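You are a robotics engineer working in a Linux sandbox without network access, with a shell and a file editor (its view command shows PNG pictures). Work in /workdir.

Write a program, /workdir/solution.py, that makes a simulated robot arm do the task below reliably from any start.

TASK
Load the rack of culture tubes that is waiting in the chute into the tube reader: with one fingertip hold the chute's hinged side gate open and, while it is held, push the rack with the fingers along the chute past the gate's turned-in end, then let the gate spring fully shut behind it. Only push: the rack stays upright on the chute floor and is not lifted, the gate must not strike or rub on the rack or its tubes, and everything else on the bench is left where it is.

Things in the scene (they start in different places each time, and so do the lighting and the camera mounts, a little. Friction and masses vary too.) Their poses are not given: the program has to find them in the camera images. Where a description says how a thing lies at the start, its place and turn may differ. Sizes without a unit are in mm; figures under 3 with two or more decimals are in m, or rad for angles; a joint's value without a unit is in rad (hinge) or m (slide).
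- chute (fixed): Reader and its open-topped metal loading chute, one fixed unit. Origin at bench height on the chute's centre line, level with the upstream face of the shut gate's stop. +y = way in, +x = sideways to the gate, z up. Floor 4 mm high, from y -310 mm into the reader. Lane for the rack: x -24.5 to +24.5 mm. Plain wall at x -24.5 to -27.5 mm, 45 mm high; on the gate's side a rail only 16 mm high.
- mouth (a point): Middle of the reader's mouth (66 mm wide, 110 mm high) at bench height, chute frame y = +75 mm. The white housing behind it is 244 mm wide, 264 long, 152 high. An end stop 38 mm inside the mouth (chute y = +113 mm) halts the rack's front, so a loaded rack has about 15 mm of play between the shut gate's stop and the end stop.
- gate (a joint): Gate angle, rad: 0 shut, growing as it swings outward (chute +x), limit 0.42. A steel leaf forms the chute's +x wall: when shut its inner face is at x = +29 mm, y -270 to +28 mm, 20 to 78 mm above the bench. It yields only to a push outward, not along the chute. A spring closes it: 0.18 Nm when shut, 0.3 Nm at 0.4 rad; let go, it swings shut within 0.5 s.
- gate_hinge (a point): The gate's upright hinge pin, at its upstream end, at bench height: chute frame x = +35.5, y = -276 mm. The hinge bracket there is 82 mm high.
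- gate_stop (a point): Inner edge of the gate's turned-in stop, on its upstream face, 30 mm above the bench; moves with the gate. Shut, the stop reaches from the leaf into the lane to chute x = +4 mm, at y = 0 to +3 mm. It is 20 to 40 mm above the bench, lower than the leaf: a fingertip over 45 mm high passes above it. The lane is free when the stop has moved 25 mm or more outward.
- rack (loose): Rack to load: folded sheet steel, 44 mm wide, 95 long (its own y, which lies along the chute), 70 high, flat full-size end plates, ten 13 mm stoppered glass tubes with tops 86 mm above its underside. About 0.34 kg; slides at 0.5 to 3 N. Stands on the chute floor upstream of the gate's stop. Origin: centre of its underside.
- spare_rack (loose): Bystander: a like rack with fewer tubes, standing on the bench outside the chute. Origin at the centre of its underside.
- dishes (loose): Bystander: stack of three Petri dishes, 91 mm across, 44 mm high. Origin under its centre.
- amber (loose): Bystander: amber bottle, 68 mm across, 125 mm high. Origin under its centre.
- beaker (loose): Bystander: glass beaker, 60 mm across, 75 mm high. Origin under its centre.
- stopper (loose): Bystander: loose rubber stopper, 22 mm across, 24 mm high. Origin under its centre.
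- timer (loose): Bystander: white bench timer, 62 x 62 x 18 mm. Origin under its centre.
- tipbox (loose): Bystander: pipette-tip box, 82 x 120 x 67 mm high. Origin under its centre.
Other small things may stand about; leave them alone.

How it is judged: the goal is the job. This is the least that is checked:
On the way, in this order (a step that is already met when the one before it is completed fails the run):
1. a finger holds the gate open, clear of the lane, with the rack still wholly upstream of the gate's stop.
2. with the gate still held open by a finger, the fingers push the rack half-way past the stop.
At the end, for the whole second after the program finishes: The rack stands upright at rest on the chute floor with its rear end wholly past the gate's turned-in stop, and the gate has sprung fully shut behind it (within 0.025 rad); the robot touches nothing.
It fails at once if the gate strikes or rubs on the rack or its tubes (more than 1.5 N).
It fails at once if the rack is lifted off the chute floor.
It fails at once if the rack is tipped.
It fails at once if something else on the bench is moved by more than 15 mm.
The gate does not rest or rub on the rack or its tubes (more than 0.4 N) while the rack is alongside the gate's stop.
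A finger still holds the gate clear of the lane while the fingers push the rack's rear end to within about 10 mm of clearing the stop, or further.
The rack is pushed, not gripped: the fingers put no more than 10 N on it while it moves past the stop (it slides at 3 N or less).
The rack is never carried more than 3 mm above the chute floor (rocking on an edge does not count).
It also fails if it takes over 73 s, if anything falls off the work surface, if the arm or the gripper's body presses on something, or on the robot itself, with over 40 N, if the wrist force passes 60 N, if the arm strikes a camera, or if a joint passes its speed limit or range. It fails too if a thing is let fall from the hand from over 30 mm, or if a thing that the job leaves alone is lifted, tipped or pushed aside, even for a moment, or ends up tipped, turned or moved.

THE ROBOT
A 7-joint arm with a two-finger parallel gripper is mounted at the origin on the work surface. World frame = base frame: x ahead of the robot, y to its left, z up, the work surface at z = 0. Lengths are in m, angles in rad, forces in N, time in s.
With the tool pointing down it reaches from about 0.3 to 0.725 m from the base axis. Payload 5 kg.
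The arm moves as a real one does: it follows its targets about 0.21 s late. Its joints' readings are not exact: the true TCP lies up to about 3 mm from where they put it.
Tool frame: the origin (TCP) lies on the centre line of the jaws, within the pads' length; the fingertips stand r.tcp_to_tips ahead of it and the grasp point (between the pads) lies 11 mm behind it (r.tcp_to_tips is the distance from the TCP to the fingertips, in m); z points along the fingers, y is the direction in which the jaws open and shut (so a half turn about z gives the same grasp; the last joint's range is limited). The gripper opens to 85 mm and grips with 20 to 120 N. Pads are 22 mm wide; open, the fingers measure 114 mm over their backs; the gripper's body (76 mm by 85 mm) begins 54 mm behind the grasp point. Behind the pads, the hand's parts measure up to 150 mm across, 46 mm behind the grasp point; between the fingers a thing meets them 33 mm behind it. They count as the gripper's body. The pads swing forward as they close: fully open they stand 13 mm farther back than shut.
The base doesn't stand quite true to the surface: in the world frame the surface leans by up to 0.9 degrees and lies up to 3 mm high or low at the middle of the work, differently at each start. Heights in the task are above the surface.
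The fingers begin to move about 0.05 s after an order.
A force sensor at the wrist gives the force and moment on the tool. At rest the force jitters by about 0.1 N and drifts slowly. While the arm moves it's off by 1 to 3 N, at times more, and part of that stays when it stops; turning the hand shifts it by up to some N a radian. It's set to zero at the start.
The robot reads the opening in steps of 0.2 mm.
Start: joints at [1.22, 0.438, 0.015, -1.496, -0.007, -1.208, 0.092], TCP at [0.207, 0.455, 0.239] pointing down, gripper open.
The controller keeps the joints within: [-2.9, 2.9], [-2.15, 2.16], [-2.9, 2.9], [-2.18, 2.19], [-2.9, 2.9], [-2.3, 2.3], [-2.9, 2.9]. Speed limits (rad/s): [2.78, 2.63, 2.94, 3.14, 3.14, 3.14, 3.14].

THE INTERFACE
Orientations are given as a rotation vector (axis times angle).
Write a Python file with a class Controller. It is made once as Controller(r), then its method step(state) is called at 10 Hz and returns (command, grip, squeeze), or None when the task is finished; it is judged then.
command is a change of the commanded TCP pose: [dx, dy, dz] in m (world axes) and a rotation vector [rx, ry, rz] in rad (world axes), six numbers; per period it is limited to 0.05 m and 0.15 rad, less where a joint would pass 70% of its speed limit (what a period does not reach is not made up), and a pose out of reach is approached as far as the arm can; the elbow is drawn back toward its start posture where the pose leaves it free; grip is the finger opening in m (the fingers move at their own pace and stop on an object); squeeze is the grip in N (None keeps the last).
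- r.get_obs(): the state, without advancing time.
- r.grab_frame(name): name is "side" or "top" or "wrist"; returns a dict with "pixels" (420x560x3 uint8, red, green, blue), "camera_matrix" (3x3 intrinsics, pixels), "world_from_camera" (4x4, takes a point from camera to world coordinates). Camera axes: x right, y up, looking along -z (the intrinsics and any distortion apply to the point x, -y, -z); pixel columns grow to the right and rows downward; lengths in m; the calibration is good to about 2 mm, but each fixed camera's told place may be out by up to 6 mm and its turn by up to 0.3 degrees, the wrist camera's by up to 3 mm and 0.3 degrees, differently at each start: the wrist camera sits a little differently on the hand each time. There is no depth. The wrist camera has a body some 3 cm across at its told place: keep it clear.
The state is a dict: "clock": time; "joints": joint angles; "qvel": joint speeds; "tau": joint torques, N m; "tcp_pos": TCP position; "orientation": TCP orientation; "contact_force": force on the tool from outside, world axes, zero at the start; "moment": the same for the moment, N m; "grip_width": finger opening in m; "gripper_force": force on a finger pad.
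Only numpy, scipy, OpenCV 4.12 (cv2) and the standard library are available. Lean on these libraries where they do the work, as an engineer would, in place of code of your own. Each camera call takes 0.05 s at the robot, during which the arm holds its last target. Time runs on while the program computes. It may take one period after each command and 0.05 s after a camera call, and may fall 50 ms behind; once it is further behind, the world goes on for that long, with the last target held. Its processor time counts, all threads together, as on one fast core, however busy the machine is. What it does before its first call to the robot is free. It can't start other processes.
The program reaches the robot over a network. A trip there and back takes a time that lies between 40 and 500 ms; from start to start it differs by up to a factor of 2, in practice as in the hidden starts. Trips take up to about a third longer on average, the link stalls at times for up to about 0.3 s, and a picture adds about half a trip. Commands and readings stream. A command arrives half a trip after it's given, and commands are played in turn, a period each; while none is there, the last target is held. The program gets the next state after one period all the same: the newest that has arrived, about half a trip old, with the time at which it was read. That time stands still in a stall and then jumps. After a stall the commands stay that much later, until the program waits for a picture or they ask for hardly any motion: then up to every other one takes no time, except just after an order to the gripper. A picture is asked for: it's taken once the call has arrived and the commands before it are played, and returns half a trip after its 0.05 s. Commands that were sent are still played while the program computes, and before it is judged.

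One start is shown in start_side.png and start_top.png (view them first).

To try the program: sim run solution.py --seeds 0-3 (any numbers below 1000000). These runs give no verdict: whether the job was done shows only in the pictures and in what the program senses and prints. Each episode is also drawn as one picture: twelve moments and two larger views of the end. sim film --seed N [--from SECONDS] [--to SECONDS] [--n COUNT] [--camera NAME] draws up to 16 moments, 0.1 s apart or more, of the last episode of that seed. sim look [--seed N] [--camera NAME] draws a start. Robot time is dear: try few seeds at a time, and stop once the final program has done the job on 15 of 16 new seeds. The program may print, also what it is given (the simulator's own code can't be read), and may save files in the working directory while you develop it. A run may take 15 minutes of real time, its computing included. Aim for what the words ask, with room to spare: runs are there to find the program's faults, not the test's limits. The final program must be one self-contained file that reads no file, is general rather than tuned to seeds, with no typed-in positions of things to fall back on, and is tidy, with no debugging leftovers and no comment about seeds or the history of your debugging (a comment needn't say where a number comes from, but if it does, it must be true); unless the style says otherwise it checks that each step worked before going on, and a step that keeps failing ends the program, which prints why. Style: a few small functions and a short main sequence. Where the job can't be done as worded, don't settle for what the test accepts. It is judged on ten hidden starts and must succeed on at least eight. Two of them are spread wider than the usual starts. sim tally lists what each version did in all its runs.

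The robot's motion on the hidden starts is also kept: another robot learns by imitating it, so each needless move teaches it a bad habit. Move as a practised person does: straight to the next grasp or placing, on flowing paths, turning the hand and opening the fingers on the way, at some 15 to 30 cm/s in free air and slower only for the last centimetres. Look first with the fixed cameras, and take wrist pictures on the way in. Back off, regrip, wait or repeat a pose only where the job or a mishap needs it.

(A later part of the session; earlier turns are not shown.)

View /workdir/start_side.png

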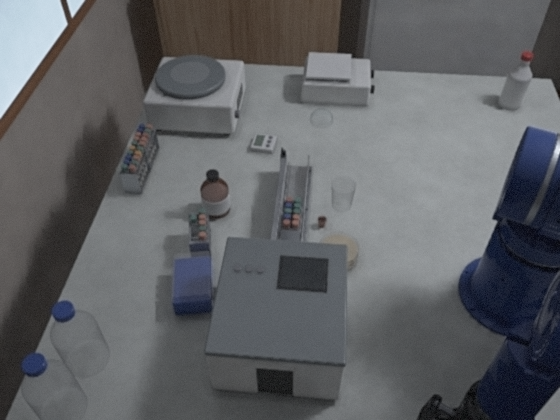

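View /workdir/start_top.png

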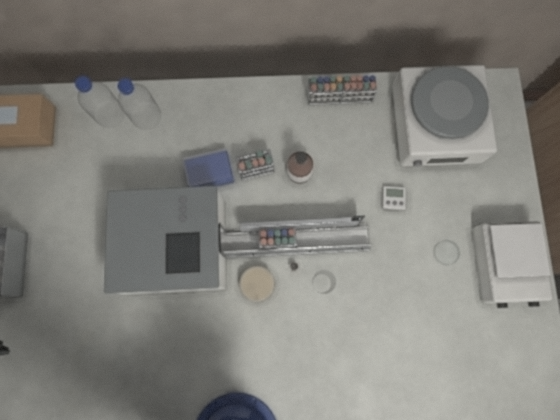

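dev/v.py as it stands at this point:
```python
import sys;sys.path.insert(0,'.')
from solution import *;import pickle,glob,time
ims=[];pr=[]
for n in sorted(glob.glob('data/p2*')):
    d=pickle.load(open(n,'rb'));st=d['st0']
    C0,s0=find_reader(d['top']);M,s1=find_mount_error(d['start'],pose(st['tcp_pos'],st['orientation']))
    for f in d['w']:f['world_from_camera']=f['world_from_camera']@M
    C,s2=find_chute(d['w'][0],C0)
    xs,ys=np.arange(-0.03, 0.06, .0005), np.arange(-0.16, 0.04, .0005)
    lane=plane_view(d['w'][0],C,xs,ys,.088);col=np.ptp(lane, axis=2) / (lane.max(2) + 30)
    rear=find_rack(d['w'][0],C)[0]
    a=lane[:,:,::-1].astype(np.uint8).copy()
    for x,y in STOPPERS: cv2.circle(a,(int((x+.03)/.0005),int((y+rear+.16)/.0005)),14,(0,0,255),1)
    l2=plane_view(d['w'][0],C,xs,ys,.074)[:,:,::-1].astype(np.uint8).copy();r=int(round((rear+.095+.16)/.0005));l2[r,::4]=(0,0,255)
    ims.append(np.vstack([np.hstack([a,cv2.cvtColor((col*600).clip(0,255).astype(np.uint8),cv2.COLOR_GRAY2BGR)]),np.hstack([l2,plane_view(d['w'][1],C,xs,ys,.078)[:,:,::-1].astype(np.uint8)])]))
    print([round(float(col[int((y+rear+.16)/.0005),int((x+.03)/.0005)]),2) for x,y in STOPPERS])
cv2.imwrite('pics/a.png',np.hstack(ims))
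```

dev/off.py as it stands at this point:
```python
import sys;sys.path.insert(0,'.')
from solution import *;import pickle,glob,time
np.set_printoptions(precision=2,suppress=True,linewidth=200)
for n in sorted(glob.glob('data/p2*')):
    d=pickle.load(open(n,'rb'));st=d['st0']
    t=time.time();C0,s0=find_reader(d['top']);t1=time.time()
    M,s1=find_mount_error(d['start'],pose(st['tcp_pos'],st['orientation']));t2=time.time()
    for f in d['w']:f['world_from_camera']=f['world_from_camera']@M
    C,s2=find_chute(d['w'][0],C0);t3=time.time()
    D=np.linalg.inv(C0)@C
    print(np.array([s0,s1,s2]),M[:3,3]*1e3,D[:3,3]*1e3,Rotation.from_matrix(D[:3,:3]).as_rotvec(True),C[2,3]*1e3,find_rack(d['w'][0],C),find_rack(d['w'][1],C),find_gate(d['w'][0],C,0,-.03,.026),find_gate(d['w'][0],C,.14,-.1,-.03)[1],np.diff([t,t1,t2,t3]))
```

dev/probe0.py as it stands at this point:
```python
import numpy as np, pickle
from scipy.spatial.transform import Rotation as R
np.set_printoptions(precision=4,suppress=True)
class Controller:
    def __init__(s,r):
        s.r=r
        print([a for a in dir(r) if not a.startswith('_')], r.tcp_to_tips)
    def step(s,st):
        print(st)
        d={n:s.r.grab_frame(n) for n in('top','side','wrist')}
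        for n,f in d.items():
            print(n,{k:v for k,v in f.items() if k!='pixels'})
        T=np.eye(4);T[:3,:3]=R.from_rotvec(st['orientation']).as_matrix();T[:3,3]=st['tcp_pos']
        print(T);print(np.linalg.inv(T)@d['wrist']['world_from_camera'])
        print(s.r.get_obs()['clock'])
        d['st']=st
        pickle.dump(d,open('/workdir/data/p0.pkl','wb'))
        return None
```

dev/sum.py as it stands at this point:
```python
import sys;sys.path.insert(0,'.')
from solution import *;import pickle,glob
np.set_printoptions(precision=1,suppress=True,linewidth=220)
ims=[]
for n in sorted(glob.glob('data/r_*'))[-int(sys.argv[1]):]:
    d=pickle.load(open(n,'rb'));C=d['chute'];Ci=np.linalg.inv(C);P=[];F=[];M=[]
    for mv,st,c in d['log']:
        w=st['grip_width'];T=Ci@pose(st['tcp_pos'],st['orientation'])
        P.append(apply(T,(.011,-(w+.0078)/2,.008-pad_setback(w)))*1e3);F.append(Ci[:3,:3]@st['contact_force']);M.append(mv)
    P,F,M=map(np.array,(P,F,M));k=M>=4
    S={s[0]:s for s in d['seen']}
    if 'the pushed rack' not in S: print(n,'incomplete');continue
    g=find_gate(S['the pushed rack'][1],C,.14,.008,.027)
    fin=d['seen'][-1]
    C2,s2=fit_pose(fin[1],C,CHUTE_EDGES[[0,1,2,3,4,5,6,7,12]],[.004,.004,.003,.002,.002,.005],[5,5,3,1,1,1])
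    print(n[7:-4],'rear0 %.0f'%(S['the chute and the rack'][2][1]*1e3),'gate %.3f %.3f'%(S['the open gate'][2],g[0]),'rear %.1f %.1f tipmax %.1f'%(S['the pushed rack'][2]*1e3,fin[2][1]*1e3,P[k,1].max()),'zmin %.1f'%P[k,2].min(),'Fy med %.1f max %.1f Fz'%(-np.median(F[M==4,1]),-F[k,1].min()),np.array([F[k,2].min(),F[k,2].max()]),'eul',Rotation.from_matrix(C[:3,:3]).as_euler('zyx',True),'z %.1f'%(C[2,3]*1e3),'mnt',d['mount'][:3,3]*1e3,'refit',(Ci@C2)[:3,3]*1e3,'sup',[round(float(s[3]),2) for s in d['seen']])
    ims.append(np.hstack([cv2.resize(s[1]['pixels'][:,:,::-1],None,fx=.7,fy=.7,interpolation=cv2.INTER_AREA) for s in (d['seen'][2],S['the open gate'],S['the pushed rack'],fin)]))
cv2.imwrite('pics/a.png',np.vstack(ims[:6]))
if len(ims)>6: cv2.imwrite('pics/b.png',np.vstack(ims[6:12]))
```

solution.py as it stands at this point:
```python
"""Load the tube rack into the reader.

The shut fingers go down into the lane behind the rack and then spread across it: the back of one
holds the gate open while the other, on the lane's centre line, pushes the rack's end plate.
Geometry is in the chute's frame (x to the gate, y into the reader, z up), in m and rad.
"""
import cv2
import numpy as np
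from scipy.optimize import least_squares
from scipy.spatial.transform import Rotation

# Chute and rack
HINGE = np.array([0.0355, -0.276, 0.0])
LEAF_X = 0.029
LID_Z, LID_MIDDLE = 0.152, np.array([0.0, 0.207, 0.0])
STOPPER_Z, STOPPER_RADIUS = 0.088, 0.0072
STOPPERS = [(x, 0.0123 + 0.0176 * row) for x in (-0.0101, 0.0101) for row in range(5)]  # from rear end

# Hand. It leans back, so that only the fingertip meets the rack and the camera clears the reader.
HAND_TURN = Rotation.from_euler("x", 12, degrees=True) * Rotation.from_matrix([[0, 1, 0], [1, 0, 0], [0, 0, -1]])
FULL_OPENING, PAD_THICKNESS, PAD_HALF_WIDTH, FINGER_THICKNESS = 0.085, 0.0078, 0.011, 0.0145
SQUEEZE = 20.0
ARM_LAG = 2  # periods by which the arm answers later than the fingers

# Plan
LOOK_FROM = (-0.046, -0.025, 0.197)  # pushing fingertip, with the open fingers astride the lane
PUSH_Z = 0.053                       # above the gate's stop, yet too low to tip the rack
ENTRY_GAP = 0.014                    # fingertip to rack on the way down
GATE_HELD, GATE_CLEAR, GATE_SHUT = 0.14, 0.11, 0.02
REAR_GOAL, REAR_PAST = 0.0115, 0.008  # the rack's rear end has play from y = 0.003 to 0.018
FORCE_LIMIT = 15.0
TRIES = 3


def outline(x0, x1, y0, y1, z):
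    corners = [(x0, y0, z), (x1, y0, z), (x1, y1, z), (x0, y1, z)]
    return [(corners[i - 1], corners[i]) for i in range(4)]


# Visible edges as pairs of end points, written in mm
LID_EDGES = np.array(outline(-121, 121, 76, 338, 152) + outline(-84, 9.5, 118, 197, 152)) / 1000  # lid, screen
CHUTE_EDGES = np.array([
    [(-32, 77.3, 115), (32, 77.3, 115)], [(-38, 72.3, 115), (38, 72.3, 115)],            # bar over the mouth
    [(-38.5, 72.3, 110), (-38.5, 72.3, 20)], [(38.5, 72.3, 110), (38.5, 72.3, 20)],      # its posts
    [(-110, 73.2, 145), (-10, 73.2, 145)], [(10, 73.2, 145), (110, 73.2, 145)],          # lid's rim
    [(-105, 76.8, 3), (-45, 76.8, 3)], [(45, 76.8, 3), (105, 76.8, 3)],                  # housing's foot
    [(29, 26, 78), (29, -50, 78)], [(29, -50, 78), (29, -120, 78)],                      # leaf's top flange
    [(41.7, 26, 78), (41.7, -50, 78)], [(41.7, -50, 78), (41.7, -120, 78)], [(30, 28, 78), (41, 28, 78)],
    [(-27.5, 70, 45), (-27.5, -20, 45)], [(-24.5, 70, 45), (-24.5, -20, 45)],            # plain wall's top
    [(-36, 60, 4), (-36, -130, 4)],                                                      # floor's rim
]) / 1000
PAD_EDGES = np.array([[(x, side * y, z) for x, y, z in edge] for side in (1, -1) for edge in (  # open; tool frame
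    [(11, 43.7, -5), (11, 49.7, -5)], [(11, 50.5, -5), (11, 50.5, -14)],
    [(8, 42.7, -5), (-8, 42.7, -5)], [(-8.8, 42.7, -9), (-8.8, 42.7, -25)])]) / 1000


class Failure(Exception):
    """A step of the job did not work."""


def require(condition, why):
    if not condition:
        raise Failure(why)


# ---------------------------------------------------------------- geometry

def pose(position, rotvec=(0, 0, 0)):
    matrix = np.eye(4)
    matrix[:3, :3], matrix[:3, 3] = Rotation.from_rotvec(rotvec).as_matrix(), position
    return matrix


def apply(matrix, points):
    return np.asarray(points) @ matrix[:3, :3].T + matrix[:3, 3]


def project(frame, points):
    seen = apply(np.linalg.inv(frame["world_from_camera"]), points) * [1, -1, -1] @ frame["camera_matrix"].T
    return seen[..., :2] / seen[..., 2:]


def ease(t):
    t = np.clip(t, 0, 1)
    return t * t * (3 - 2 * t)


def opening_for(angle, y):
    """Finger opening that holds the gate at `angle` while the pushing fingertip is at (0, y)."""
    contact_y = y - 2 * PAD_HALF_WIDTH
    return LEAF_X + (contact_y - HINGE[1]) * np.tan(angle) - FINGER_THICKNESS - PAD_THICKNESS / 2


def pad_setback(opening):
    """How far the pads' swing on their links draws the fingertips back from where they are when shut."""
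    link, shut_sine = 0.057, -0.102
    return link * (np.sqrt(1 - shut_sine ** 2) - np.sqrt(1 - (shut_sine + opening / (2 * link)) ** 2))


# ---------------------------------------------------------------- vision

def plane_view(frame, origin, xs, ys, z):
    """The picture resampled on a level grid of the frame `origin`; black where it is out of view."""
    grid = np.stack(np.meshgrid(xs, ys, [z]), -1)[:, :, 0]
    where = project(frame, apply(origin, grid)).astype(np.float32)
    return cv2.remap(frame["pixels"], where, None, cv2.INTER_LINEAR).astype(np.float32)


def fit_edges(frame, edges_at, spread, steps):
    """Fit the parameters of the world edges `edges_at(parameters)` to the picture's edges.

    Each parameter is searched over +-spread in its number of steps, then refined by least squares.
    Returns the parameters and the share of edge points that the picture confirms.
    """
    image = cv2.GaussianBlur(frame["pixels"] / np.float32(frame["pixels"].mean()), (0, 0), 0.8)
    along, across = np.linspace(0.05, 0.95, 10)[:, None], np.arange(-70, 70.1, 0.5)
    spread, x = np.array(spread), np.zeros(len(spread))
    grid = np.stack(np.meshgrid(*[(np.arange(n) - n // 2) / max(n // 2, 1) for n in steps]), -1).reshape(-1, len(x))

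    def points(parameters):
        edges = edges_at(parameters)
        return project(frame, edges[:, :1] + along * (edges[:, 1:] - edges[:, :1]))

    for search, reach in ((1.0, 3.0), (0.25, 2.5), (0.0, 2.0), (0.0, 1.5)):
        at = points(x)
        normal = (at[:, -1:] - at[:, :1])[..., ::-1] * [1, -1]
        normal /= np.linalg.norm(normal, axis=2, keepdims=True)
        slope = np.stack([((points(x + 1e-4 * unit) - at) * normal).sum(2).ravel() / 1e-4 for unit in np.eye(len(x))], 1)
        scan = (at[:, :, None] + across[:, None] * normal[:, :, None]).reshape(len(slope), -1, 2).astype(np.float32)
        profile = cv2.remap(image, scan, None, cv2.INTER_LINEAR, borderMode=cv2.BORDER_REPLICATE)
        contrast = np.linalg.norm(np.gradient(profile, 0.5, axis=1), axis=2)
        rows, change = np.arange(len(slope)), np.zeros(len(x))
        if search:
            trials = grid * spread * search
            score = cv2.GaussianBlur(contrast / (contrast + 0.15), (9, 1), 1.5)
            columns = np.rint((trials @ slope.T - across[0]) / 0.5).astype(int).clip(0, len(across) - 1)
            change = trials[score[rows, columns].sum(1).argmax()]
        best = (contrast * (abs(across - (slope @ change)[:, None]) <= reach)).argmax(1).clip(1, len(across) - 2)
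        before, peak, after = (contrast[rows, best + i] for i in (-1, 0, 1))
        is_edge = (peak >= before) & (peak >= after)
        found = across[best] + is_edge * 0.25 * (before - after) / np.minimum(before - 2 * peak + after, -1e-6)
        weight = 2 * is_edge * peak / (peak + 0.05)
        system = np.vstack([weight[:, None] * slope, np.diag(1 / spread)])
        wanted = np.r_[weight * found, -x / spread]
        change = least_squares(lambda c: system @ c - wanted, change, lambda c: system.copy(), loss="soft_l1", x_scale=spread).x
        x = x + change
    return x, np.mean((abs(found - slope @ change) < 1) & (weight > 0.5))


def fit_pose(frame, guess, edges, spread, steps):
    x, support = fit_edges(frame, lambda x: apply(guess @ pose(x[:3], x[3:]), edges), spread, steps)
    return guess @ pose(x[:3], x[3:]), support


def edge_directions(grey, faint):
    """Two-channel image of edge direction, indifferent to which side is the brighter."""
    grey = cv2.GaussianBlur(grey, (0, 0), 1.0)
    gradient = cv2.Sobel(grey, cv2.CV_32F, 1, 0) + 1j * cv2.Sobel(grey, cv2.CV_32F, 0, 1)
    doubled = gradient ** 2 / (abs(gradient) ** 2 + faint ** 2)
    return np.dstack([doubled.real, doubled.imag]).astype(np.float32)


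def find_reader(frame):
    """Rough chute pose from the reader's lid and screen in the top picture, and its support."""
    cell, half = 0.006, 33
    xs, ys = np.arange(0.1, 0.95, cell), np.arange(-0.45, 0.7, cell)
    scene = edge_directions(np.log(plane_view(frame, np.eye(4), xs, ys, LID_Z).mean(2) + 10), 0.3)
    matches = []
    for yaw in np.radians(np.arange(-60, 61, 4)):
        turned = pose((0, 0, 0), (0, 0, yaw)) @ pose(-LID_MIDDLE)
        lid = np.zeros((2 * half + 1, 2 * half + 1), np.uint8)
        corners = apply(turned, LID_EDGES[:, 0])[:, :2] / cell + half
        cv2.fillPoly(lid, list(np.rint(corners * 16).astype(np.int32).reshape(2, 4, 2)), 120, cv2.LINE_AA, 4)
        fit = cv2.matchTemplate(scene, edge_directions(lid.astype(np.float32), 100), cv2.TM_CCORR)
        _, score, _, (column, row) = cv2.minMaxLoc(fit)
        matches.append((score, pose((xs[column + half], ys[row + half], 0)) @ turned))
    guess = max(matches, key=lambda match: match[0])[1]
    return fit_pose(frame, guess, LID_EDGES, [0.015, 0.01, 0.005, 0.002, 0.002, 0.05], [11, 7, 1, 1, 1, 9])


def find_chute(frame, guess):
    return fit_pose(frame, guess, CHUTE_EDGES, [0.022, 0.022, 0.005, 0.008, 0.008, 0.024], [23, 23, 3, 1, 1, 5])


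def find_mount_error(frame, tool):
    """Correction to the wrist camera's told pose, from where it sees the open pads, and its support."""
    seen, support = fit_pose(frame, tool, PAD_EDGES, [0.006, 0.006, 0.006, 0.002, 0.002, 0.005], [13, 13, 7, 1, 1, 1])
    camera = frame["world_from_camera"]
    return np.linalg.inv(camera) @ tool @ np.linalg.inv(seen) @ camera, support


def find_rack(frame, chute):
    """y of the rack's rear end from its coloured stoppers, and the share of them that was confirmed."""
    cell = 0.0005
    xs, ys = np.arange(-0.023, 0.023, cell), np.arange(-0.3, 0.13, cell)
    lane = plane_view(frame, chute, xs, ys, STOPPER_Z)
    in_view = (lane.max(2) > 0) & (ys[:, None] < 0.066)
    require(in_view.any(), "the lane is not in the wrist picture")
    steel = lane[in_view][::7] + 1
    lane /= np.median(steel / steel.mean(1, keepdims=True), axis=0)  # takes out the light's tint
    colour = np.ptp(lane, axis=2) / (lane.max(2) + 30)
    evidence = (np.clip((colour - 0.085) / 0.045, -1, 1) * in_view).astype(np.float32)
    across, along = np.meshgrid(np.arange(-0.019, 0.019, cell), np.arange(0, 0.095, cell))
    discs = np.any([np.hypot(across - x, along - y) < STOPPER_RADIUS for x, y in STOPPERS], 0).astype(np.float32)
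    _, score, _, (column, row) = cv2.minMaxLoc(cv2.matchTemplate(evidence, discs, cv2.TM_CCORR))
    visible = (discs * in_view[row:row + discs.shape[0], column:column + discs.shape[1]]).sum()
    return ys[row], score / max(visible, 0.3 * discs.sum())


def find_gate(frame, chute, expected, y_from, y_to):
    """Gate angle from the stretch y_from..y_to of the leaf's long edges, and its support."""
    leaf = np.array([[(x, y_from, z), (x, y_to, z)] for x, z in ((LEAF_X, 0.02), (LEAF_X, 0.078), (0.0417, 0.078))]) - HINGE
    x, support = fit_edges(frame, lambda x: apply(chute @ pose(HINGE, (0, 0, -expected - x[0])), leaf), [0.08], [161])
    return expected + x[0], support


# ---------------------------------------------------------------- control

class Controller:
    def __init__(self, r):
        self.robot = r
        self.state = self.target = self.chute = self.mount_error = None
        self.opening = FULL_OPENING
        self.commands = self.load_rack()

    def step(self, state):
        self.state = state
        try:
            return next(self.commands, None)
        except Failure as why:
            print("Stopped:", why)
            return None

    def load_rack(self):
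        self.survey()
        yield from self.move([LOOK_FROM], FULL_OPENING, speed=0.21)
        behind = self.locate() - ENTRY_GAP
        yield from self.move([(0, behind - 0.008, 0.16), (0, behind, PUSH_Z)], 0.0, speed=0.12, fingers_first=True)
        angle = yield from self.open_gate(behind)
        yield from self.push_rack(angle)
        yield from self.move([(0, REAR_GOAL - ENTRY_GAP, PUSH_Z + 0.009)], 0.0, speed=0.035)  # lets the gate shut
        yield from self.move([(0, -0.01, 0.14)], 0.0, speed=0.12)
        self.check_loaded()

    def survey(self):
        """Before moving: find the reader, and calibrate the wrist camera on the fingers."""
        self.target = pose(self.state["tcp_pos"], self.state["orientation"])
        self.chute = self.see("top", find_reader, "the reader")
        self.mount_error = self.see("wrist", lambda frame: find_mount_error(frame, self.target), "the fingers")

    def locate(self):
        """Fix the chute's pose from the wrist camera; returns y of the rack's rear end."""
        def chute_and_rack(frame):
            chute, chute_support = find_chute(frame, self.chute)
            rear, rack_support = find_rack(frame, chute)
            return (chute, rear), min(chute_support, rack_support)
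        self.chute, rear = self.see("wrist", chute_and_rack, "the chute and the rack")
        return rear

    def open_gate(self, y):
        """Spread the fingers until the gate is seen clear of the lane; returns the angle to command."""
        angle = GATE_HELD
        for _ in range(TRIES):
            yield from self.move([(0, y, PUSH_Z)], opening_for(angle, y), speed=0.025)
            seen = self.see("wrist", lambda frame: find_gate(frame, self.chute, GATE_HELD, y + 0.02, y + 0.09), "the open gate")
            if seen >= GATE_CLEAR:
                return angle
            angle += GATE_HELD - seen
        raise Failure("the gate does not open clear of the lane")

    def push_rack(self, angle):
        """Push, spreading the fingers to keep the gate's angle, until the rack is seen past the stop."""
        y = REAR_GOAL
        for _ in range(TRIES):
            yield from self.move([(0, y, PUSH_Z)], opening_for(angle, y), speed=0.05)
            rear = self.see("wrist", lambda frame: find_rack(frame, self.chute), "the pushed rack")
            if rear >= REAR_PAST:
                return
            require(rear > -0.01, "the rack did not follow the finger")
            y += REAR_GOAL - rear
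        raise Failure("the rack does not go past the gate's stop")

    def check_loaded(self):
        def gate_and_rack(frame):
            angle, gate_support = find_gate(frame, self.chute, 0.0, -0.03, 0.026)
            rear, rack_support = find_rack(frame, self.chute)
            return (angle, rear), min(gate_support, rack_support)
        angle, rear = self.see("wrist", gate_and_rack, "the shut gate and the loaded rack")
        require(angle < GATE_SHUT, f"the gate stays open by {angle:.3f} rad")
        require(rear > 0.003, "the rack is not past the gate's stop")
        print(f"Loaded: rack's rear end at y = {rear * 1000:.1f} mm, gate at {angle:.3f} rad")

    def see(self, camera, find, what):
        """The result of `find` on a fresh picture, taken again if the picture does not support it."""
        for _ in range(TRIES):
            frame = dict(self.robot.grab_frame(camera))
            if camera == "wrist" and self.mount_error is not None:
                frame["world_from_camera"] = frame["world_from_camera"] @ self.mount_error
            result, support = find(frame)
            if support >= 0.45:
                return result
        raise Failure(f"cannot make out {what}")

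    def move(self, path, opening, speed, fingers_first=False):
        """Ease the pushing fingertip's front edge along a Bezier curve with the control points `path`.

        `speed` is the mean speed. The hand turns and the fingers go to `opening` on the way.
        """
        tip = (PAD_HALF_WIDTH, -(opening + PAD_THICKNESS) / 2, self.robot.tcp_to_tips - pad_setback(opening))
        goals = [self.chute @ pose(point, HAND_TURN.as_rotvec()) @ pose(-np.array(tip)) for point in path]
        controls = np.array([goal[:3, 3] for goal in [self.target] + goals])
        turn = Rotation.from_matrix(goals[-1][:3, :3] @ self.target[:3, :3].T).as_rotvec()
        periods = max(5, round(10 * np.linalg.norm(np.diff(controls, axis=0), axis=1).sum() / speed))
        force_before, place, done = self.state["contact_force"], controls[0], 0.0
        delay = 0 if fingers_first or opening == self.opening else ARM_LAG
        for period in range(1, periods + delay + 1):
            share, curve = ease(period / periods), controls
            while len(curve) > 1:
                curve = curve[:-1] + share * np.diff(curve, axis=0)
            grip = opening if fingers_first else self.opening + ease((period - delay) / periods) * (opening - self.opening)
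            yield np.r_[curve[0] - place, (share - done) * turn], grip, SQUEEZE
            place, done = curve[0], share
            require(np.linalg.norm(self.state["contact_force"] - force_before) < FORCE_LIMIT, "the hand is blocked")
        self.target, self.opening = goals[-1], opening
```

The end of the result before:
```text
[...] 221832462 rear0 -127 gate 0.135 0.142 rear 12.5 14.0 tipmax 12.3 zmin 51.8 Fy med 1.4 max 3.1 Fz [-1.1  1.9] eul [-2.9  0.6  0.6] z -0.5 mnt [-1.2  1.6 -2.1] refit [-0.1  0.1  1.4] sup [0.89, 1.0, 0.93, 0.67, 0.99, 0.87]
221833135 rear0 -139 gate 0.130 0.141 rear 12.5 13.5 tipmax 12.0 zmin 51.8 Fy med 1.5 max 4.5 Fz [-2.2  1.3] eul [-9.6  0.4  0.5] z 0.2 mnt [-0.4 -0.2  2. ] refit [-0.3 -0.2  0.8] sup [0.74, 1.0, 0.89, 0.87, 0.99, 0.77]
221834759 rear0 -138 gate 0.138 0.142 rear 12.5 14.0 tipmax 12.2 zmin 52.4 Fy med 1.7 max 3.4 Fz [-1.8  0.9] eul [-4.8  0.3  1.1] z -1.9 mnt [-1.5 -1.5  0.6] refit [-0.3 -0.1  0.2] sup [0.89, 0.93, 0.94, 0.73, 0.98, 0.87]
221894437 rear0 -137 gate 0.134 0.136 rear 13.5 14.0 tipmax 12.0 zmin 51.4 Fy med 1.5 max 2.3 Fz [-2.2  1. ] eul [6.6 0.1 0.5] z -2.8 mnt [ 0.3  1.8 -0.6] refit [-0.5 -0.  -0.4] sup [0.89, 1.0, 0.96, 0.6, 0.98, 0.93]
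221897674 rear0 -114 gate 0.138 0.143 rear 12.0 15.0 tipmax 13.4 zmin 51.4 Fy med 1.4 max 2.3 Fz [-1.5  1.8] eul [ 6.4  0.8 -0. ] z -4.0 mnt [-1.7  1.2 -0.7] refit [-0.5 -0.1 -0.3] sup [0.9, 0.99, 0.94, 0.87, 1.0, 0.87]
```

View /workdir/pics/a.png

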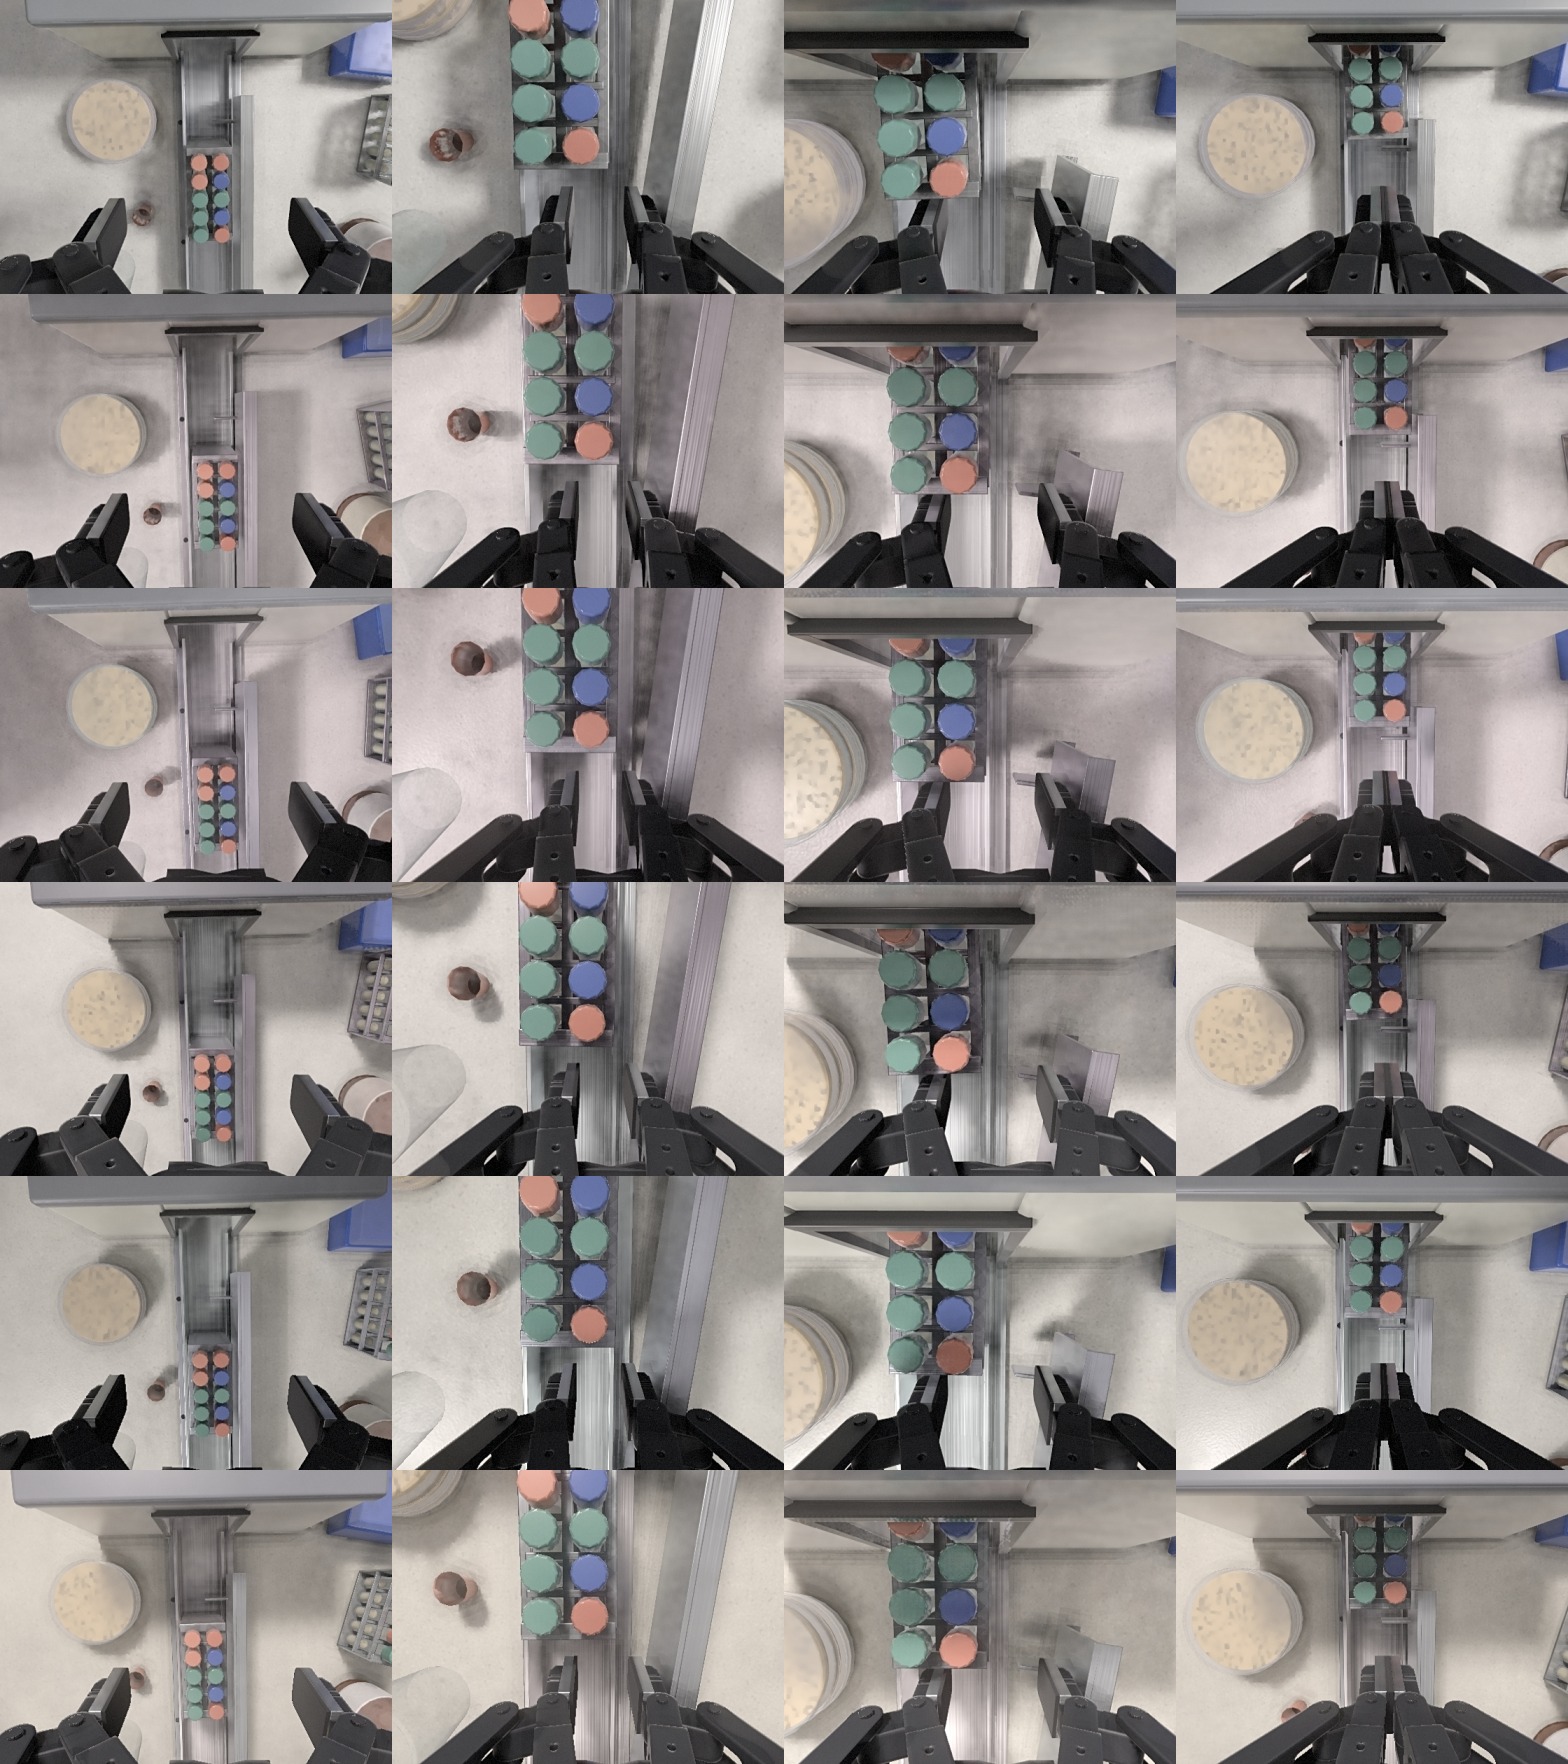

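```bash
cd /workdir; sed -i 's/\[0.015, 0.01, 0.005, 0.002, 0.002, 0.05\]/[0.015, 0.01, 0.0003, 0.001, 0.001, 0.05]/; s/REAR_GOAL, REAR_PAST = 0.0115, 0.008 /REAR_GOAL, REAR_PAST = 0.010, 0.0075 /' solution.py
cat > dev/stress.py <<'E'
import sys;sys.path.insert(0,'.')
from solution import *;import pickle,glob
np.set_printoptions(precision=2,suppress=True,linewidth=220)
rng=np.random.default_rng(0)
def deg(f):
    g=dict(f);p=f['pixels']*rng.uniform(.55,1.3)*rng.uniform(.93,1.07,3)+rng.normal(0,3,f['pixels'].shape);g['pixels']=p.clip(0,255).astype(np.uint8);return g
for n in sorted(glob.glob('data/r_*')):
    d=pickle.load(open(n,'rb'));C=d['chute'];Ci=np.linalg.inv(C);S=d['seen']
    C0,s=find_reader(S[0][1]);D=Ci@C0
    E=[]
    for i in range(12):
        G=C@pose(rng.uniform(-1,1,3)*[.02,.02,.006],rng.uniform(-1,1,3)*[.015,.015,.025]);f=deg(S[2][1])
        C1,s1=find_chute(f,G);r,s2=find_rack(f,C1)
        E.append([*abs(apply(Ci@C1,[0,0,.05])-[0,0,.05])*1e3,abs(apply(Ci@C1,[0,-.14,.05])-[0,-.14,.05]).max()*1e3,abs(r-S[2][2][1])*1e3,-s1,-s2])
    y=S[2][2][1]-.014
    g=np.array([find_gate(deg(S[3][1]),C,.14,y+.02,y+.09) for i in range(6)])
    r=np.array([find_rack(deg(S[4][1]),C) for i in range(6)])
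    print('top',round(s,2),D[:3,3]*1e3,Rotation.from_matrix(D[:3,:3]).as_rotvec(True)[2].round(2),'chute',np.max(E,0),'gate',g.min(0),g.max(0),'neg',np.array([find_gate(S[2][1],C,.14,-.07,0),find_gate(S[3][1],C,0.,y+.02,y+.09)]).ravel(),'rack',r.min(0)*[1e3,1],r.max(0)[0].round(4))
E
python3 dev/stress.py
for s in $(seq 100 129); do sim look --seed $s --camera top; done > dev/looks.txt
cat > dev/v.py <<'E'
import sys;sys.path.insert(0,'.')
from solution import *;import pickle
f=pickle.load(open('data/p0.pkl','rb'))['top'];ims=[]
for l in open('dev/looks.txt'):
    im=cv2.imread(l.split()[-1]);f['pixels']=im[:,:,::-1].copy();C,s=find_reader(f)
    for a,b in project(f,apply(C,np.r_[LID_EDGES,[[(0,0,0),(0,-.3,0)]]])):cv2.line(im,tuple(a.round().astype(int)),tuple(b.round().astype(int)),(0,0,255))
    im=im[120:360,:400].copy();cv2.putText(im,'%.2f %.0f'%(s,np.degrees(np.arctan2(C[1,0],C[0,0]))),(280,20),0,.6,(0,255,255));ims.append(im)
cv2.imwrite('pics/b.png',np.vstack([np.hstack(ims[i:i+5]) for i in range(0,30,5)]))
E
python3 dev/v.py
```

View /workdir/pics/b.png

```text
top 0.99 [ 7.43 -3.19 -0.71] -0.28 chute [ 0.02  0.03  0.22  0.17  0.5  -0.93 -0.98] gate [0.12 0.77] [0.12 0.87] neg [0.1  0.47 0.   0.4 ] rack [10.5   0.86] 0.0105
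top 0.92 [-1.04 -8.41  1.18] 0.35 chute [ 0.01  0.03  0.19  0.17  0.5  -0.96 -0.95] gate [0.14 0.87] [0.14 0.9 ] neg [ 0.04  0.4  -0.02  0.63] rack [12.5   0.89] 0.0125
top 0.88 [-1.08 -8.55  0.62] 0.03 chute [ 0.03  0.08  0.27  0.21  0.5  -0.89 -0.97] gate [0.14 0.63] [0.14 0.77] neg [0.05 0.37 0.   0.43] rack [12.5   0.92] 0.0125
top 0.75 [-1.99 -8.85 -0.22] -0.62 chute [ 2.32  1.4   7.05  5.76  5.   -0.86 -0.96] gate [0.13 0.87] [0.13 0.9 ] neg [ 0.05  0.37 -0.    0.7 ] rack [12.5   0.97] 0.013
top 0.92 [-0.72 -8.73  2.17] -0.49 chute [ 0.02  0.04  0.19  0.14  0.   -0.93 -0.94] gate [0.14 0.63] [0.14 0.77] neg [ 0.09  0.27 -0.06  0.37] rack [12.5   0.94] 0.0125
top 0.9 [  0.59 -10.16   2.97] -0.34 chute [ 1.98  1.3   6.45  5.65  4.5  -0.78 -0.88] gate [0.13 0.6 ] [0.13 0.63] neg [0.05 0.37 0.   0.4 ] rack [13.5   0.88] 0.0135
top 0.9 [ 7.66 -5.6   4.11] -0.02 chute [ 0.04  0.04  0.25  0.27  0.5  -0.91 -0.93] gate [0.14 0.8 ] [0.14 0.87] neg [ 0.09  0.3  -0.04  0.5 ] rack [12.    0.89] 0.012
```

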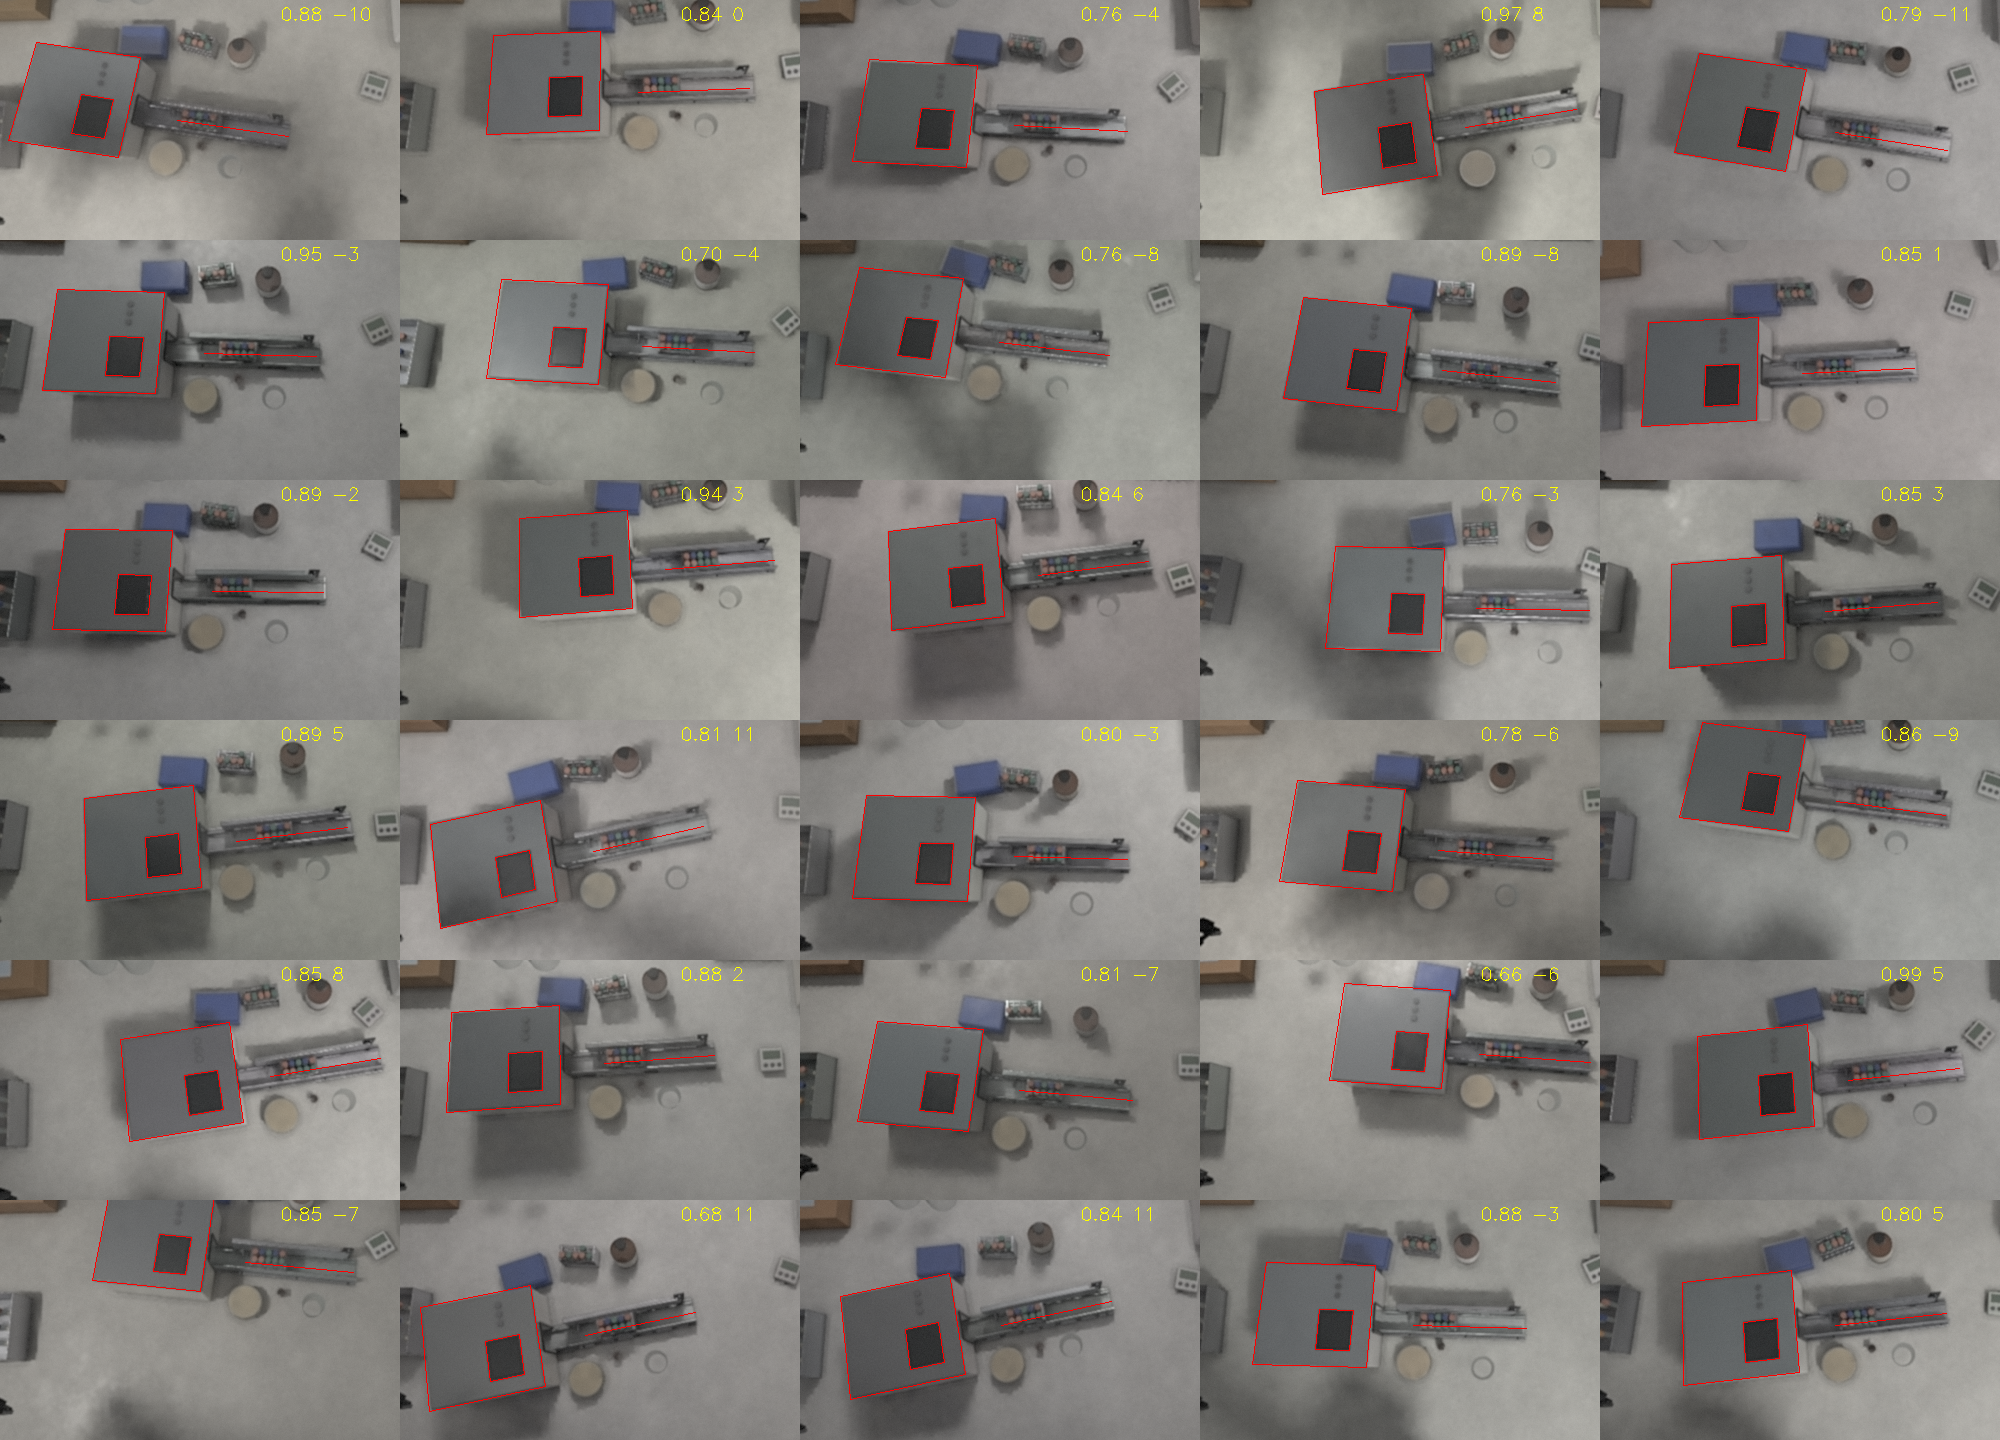

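```bash
cd /workdir; cat > dev/s2.py <<'E'
import sys;sys.path.insert(0,'.')
from solution import *;import pickle,glob,time
np.set_printoptions(precision=2,suppress=True,linewidth=220)
rng=np.random.default_rng(0)
def deg(f):
    g=dict(f);p=f['pixels']*rng.uniform(.55,1.3)*rng.uniform(.93,1.07,3)+rng.normal(0,3,f['pixels'].shape);g['pixels']=p.clip(0,255).astype(np.uint8);return g
V=[]
for n in sorted(glob.glob('data/r_*')):
    d=pickle.load(open(n,'rb'));V.append((d['seen'][2][1],d['chute']))
for n in sorted(glob.glob('data/p2*')):
    d=pickle.load(open(n,'rb'));V.append((d['w'][0],find_chute(d['w'][0],find_reader(d['top'])[0])[0]))
bad=0;t=time.process_time();N=int(sys.argv[1])
for j,(f0,C) in enumerate(V):
    Ci=np.linalg.inv(C)
    for i in range(N):
        p=rng.uniform(-1,1,6)*[.02,.02,.007,.018,.018,.02]
        f=deg(f0);C1,s1=find_chute(f,C@pose(p[:3],p[3:]));D=Ci@C1
        e=apply(D,[[0,0,.05],[0,-.14,.05]])-[[0,0,.05],[0,-.14,.05]]
        if abs(e).max()>.0015: bad+=1;print(j,p*1e3,e.ravel()*1e3,Rotation.from_matrix(D[:3,:3]).as_rotvec(True),s1)
print(bad,'of',N*len(V),(time.process_time()-t)/N/len(V))
E
OMP_NUM_THREADS=1 OPENBLAS_NUM_THREADS=1 python3 dev/s2.py 25
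```

```text
0 [ 14.75 -18.78   2.09   2.53   9.64  13.26] [-1.91 -0.53  3.15 -0.88 -0.53  2.95] [0.07 2.8  0.42] 0.84375
0 [ 18.01   5.87   3.46 -15.4  -16.64  -4.66] [-0.02 -1.13 -3.63 -0.   -1.01  2.12] [-2.36  0.72 -0.01] 0.7875
1 [  4.09  10.69   4.79   9.61  13.33 -17.1 ] [-2.06 -0.46  2.39 -0.67 -0.45  2.08] [0.12 2.85 0.57] 0.81875
3 [  8.89   7.52   5.74 -16.2  -13.86   0.99] [ 0.13 -1.52 -3.37  0.2  -1.41  2.07] [-2.22  0.05  0.03] 0.75625
10 [15.37 12.34  6.99 -6.62  6.59  3.15] [-2.15 -1.68  8.89 -1.39 -1.68  8.22] [0.27 1.64 0.31] 0.75625
10 [ 14.75  13.08  -5.58 -14.58 -16.4   -3.76] [  2.     1.84 -10.67   1.62   1.85  -9.53] [-0.47 -0.77 -0.15] 0.7375
6 of 300 0.12046370259
```

```bash
cd /workdir; export OMP_NUM_THREADS=1 OPENBLAS_NUM_THREADS=1; cp solution.py dev/sol_a.py
python3 - <<'E'
s=open('solution.py').read()
s=s.replace('''def fit_pose(frame, guess, edges, spread, steps):
    x, support = fit_edges(frame, lambda x: apply(guess @ pose(x[:3], x[3:]), edges), spread, steps)
    return guess @ pose(x[:3], x[3:]), support
''','''def fit_pose(frame, guess, edges, spread, steps):
    """Pose of rigid `edges`, shifted and turned about their middle from `guess`, and its support."""
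    middle = edges.mean((0, 1))

    def moved(x):
        return guess @ pose(middle + x[:3], x[3:]) @ pose(-middle)
    x, support = fit_edges(frame, lambda x: apply(moved(x), edges), spread, steps)
    return moved(x), support
''')
s=s.replace("(9, 1), 1.5)","(21, 1), 1 + 2 * search)")
s=s.replace('''    return fit_pose(frame, guess, CHUTE_EDGES, [0.022, 0.022, 0.005, 0.008, 0.008, 0.024], [23, 23, 3, 1, 1, 5])
''','''    """Chute pose from a wrist picture, and its support: first its place, then its height and lean."""
    placed, _ = fit_pose(frame, guess, CHUTE_EDGES, [0.024, 0.024, 0.005, 0.001, 0.001, 0.02], [25, 25, 3, 1, 1, 3])
    return fit_pose(frame, placed, CHUTE_EDGES, [0.002, 0.002, 0.01, 0.016, 0.016, 0.008], [5, 5, 9, 3, 3, 3])
''')
open('solution.py','w').write(s)
E
python3 dev/s2.py 50; python3 dev/stress.py; python3 dev/off.py | cut -c1-110
```

```text
0 [-19.31 -12.3   -6.87   8.96 -17.65   4.1 ] [  4.47   4.33 -21.9    3.99   4.34 -19.96] [-0.79 -1.06 -0.19] 0.78125
1 of 600 0.21984848254666667
top 0.99 [ 7.46 -3.15 -0.77] -0.27 chute [ 0.02  0.04  0.23  0.19  0.5  -0.93 -0.98] gate [0.12 0.77] [0.12 0.87] neg [0.1  0.47 0.   0.4 ] rack [10.5   0.86] 0.0105
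top 0.91 [-0.99 -8.38  1.14] 0.36 chute [ 0.01  0.03  0.12  0.11  0.5  -0.95 -0.95] gate [0.14 0.87] [0.14 0.9 ] neg [ 0.04  0.4  -0.02  0.63] rack [12.5   0.89] 0.0125
top 0.86 [-1.16 -8.52  0.58] 0.02 chute [ 0.01  0.05  0.15  0.16  0.5  -0.89 -0.97] gate [0.14 0.63] [0.14 0.77] neg [ 0.05  0.37 -0.04  0.5 ] rack [12.5   0.92] 0.0125
top 0.75 [-1.85 -8.77 -0.23] -0.55 chute [ 0.01  0.07  0.14  0.16  0.5  -0.87 -0.97] gate [0.13 0.87] [0.13 0.9 ] neg [ 0.05  0.37 -0.    0.7 ] rack [12.5   0.97] 0.013
top 0.92 [-0.75 -8.73  2.14] -0.5 chute [ 0.01  0.02  0.17  0.11  0.   -0.93 -0.94] gate [0.14 0.63] [0.14 0.77] neg [ 0.05  0.6  -0.06  0.43] rack [12.5   0.94] 0.0125
top 0.9 [  0.63 -10.12   2.94] -0.34 chute [ 0.01  0.05  0.14  0.17  0.   -0.96 -0.89] gate [0.13 0.6 ] [0.13 0.63] neg [0.05 0.37 0.   0.4 ] rack [13.5   0.88] 0.0135
top 0.89 [ 7.61 -5.64  4.15] -0.03 chute [ 0.01  0.03  0.3   0.27  0.5  -0.91 -0.93] gate [0.14 0.73] [0.14 0.77] neg [ 0.09  0.3  -0.04  0.5 ] rack [12.    0.89] 0.012
[0.75 1.   0.89] [-0.36 -0.2   1.99] [1.72 8.78 0.61] [0.47 0.46 0.54] 0.5744076841344842 (np.float64(-0.13899
[0.93 0.94 0.97] [-0.5   1.12 -1.32] [ 0.07 10.53 -6.  ] [ 0.43 -0.36 -0.22] -6.016771525427816 (np.float64(-0
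[0.89 1.   0.95] [-1.34  3.02  0.9 ] [-8.16  2.61 -2.05] [0.68 0.38 0.23] -1.993496437465353 (np.float64(-0.12
[0.89 1.   0.95] [ 1.56  2.19 -0.2 ] [ 0.24 -2.15 -2.15] [0.17 1.11 0.04] -2.1150688519618877 (np.float64(-0.1
[0.9  1.   0.96] [ 0.28  1.85 -0.58] [-0.71 10.28 -3.18] [0.47 0.08 0.36] -3.0990089362704505 (np.float64(-0.1
```

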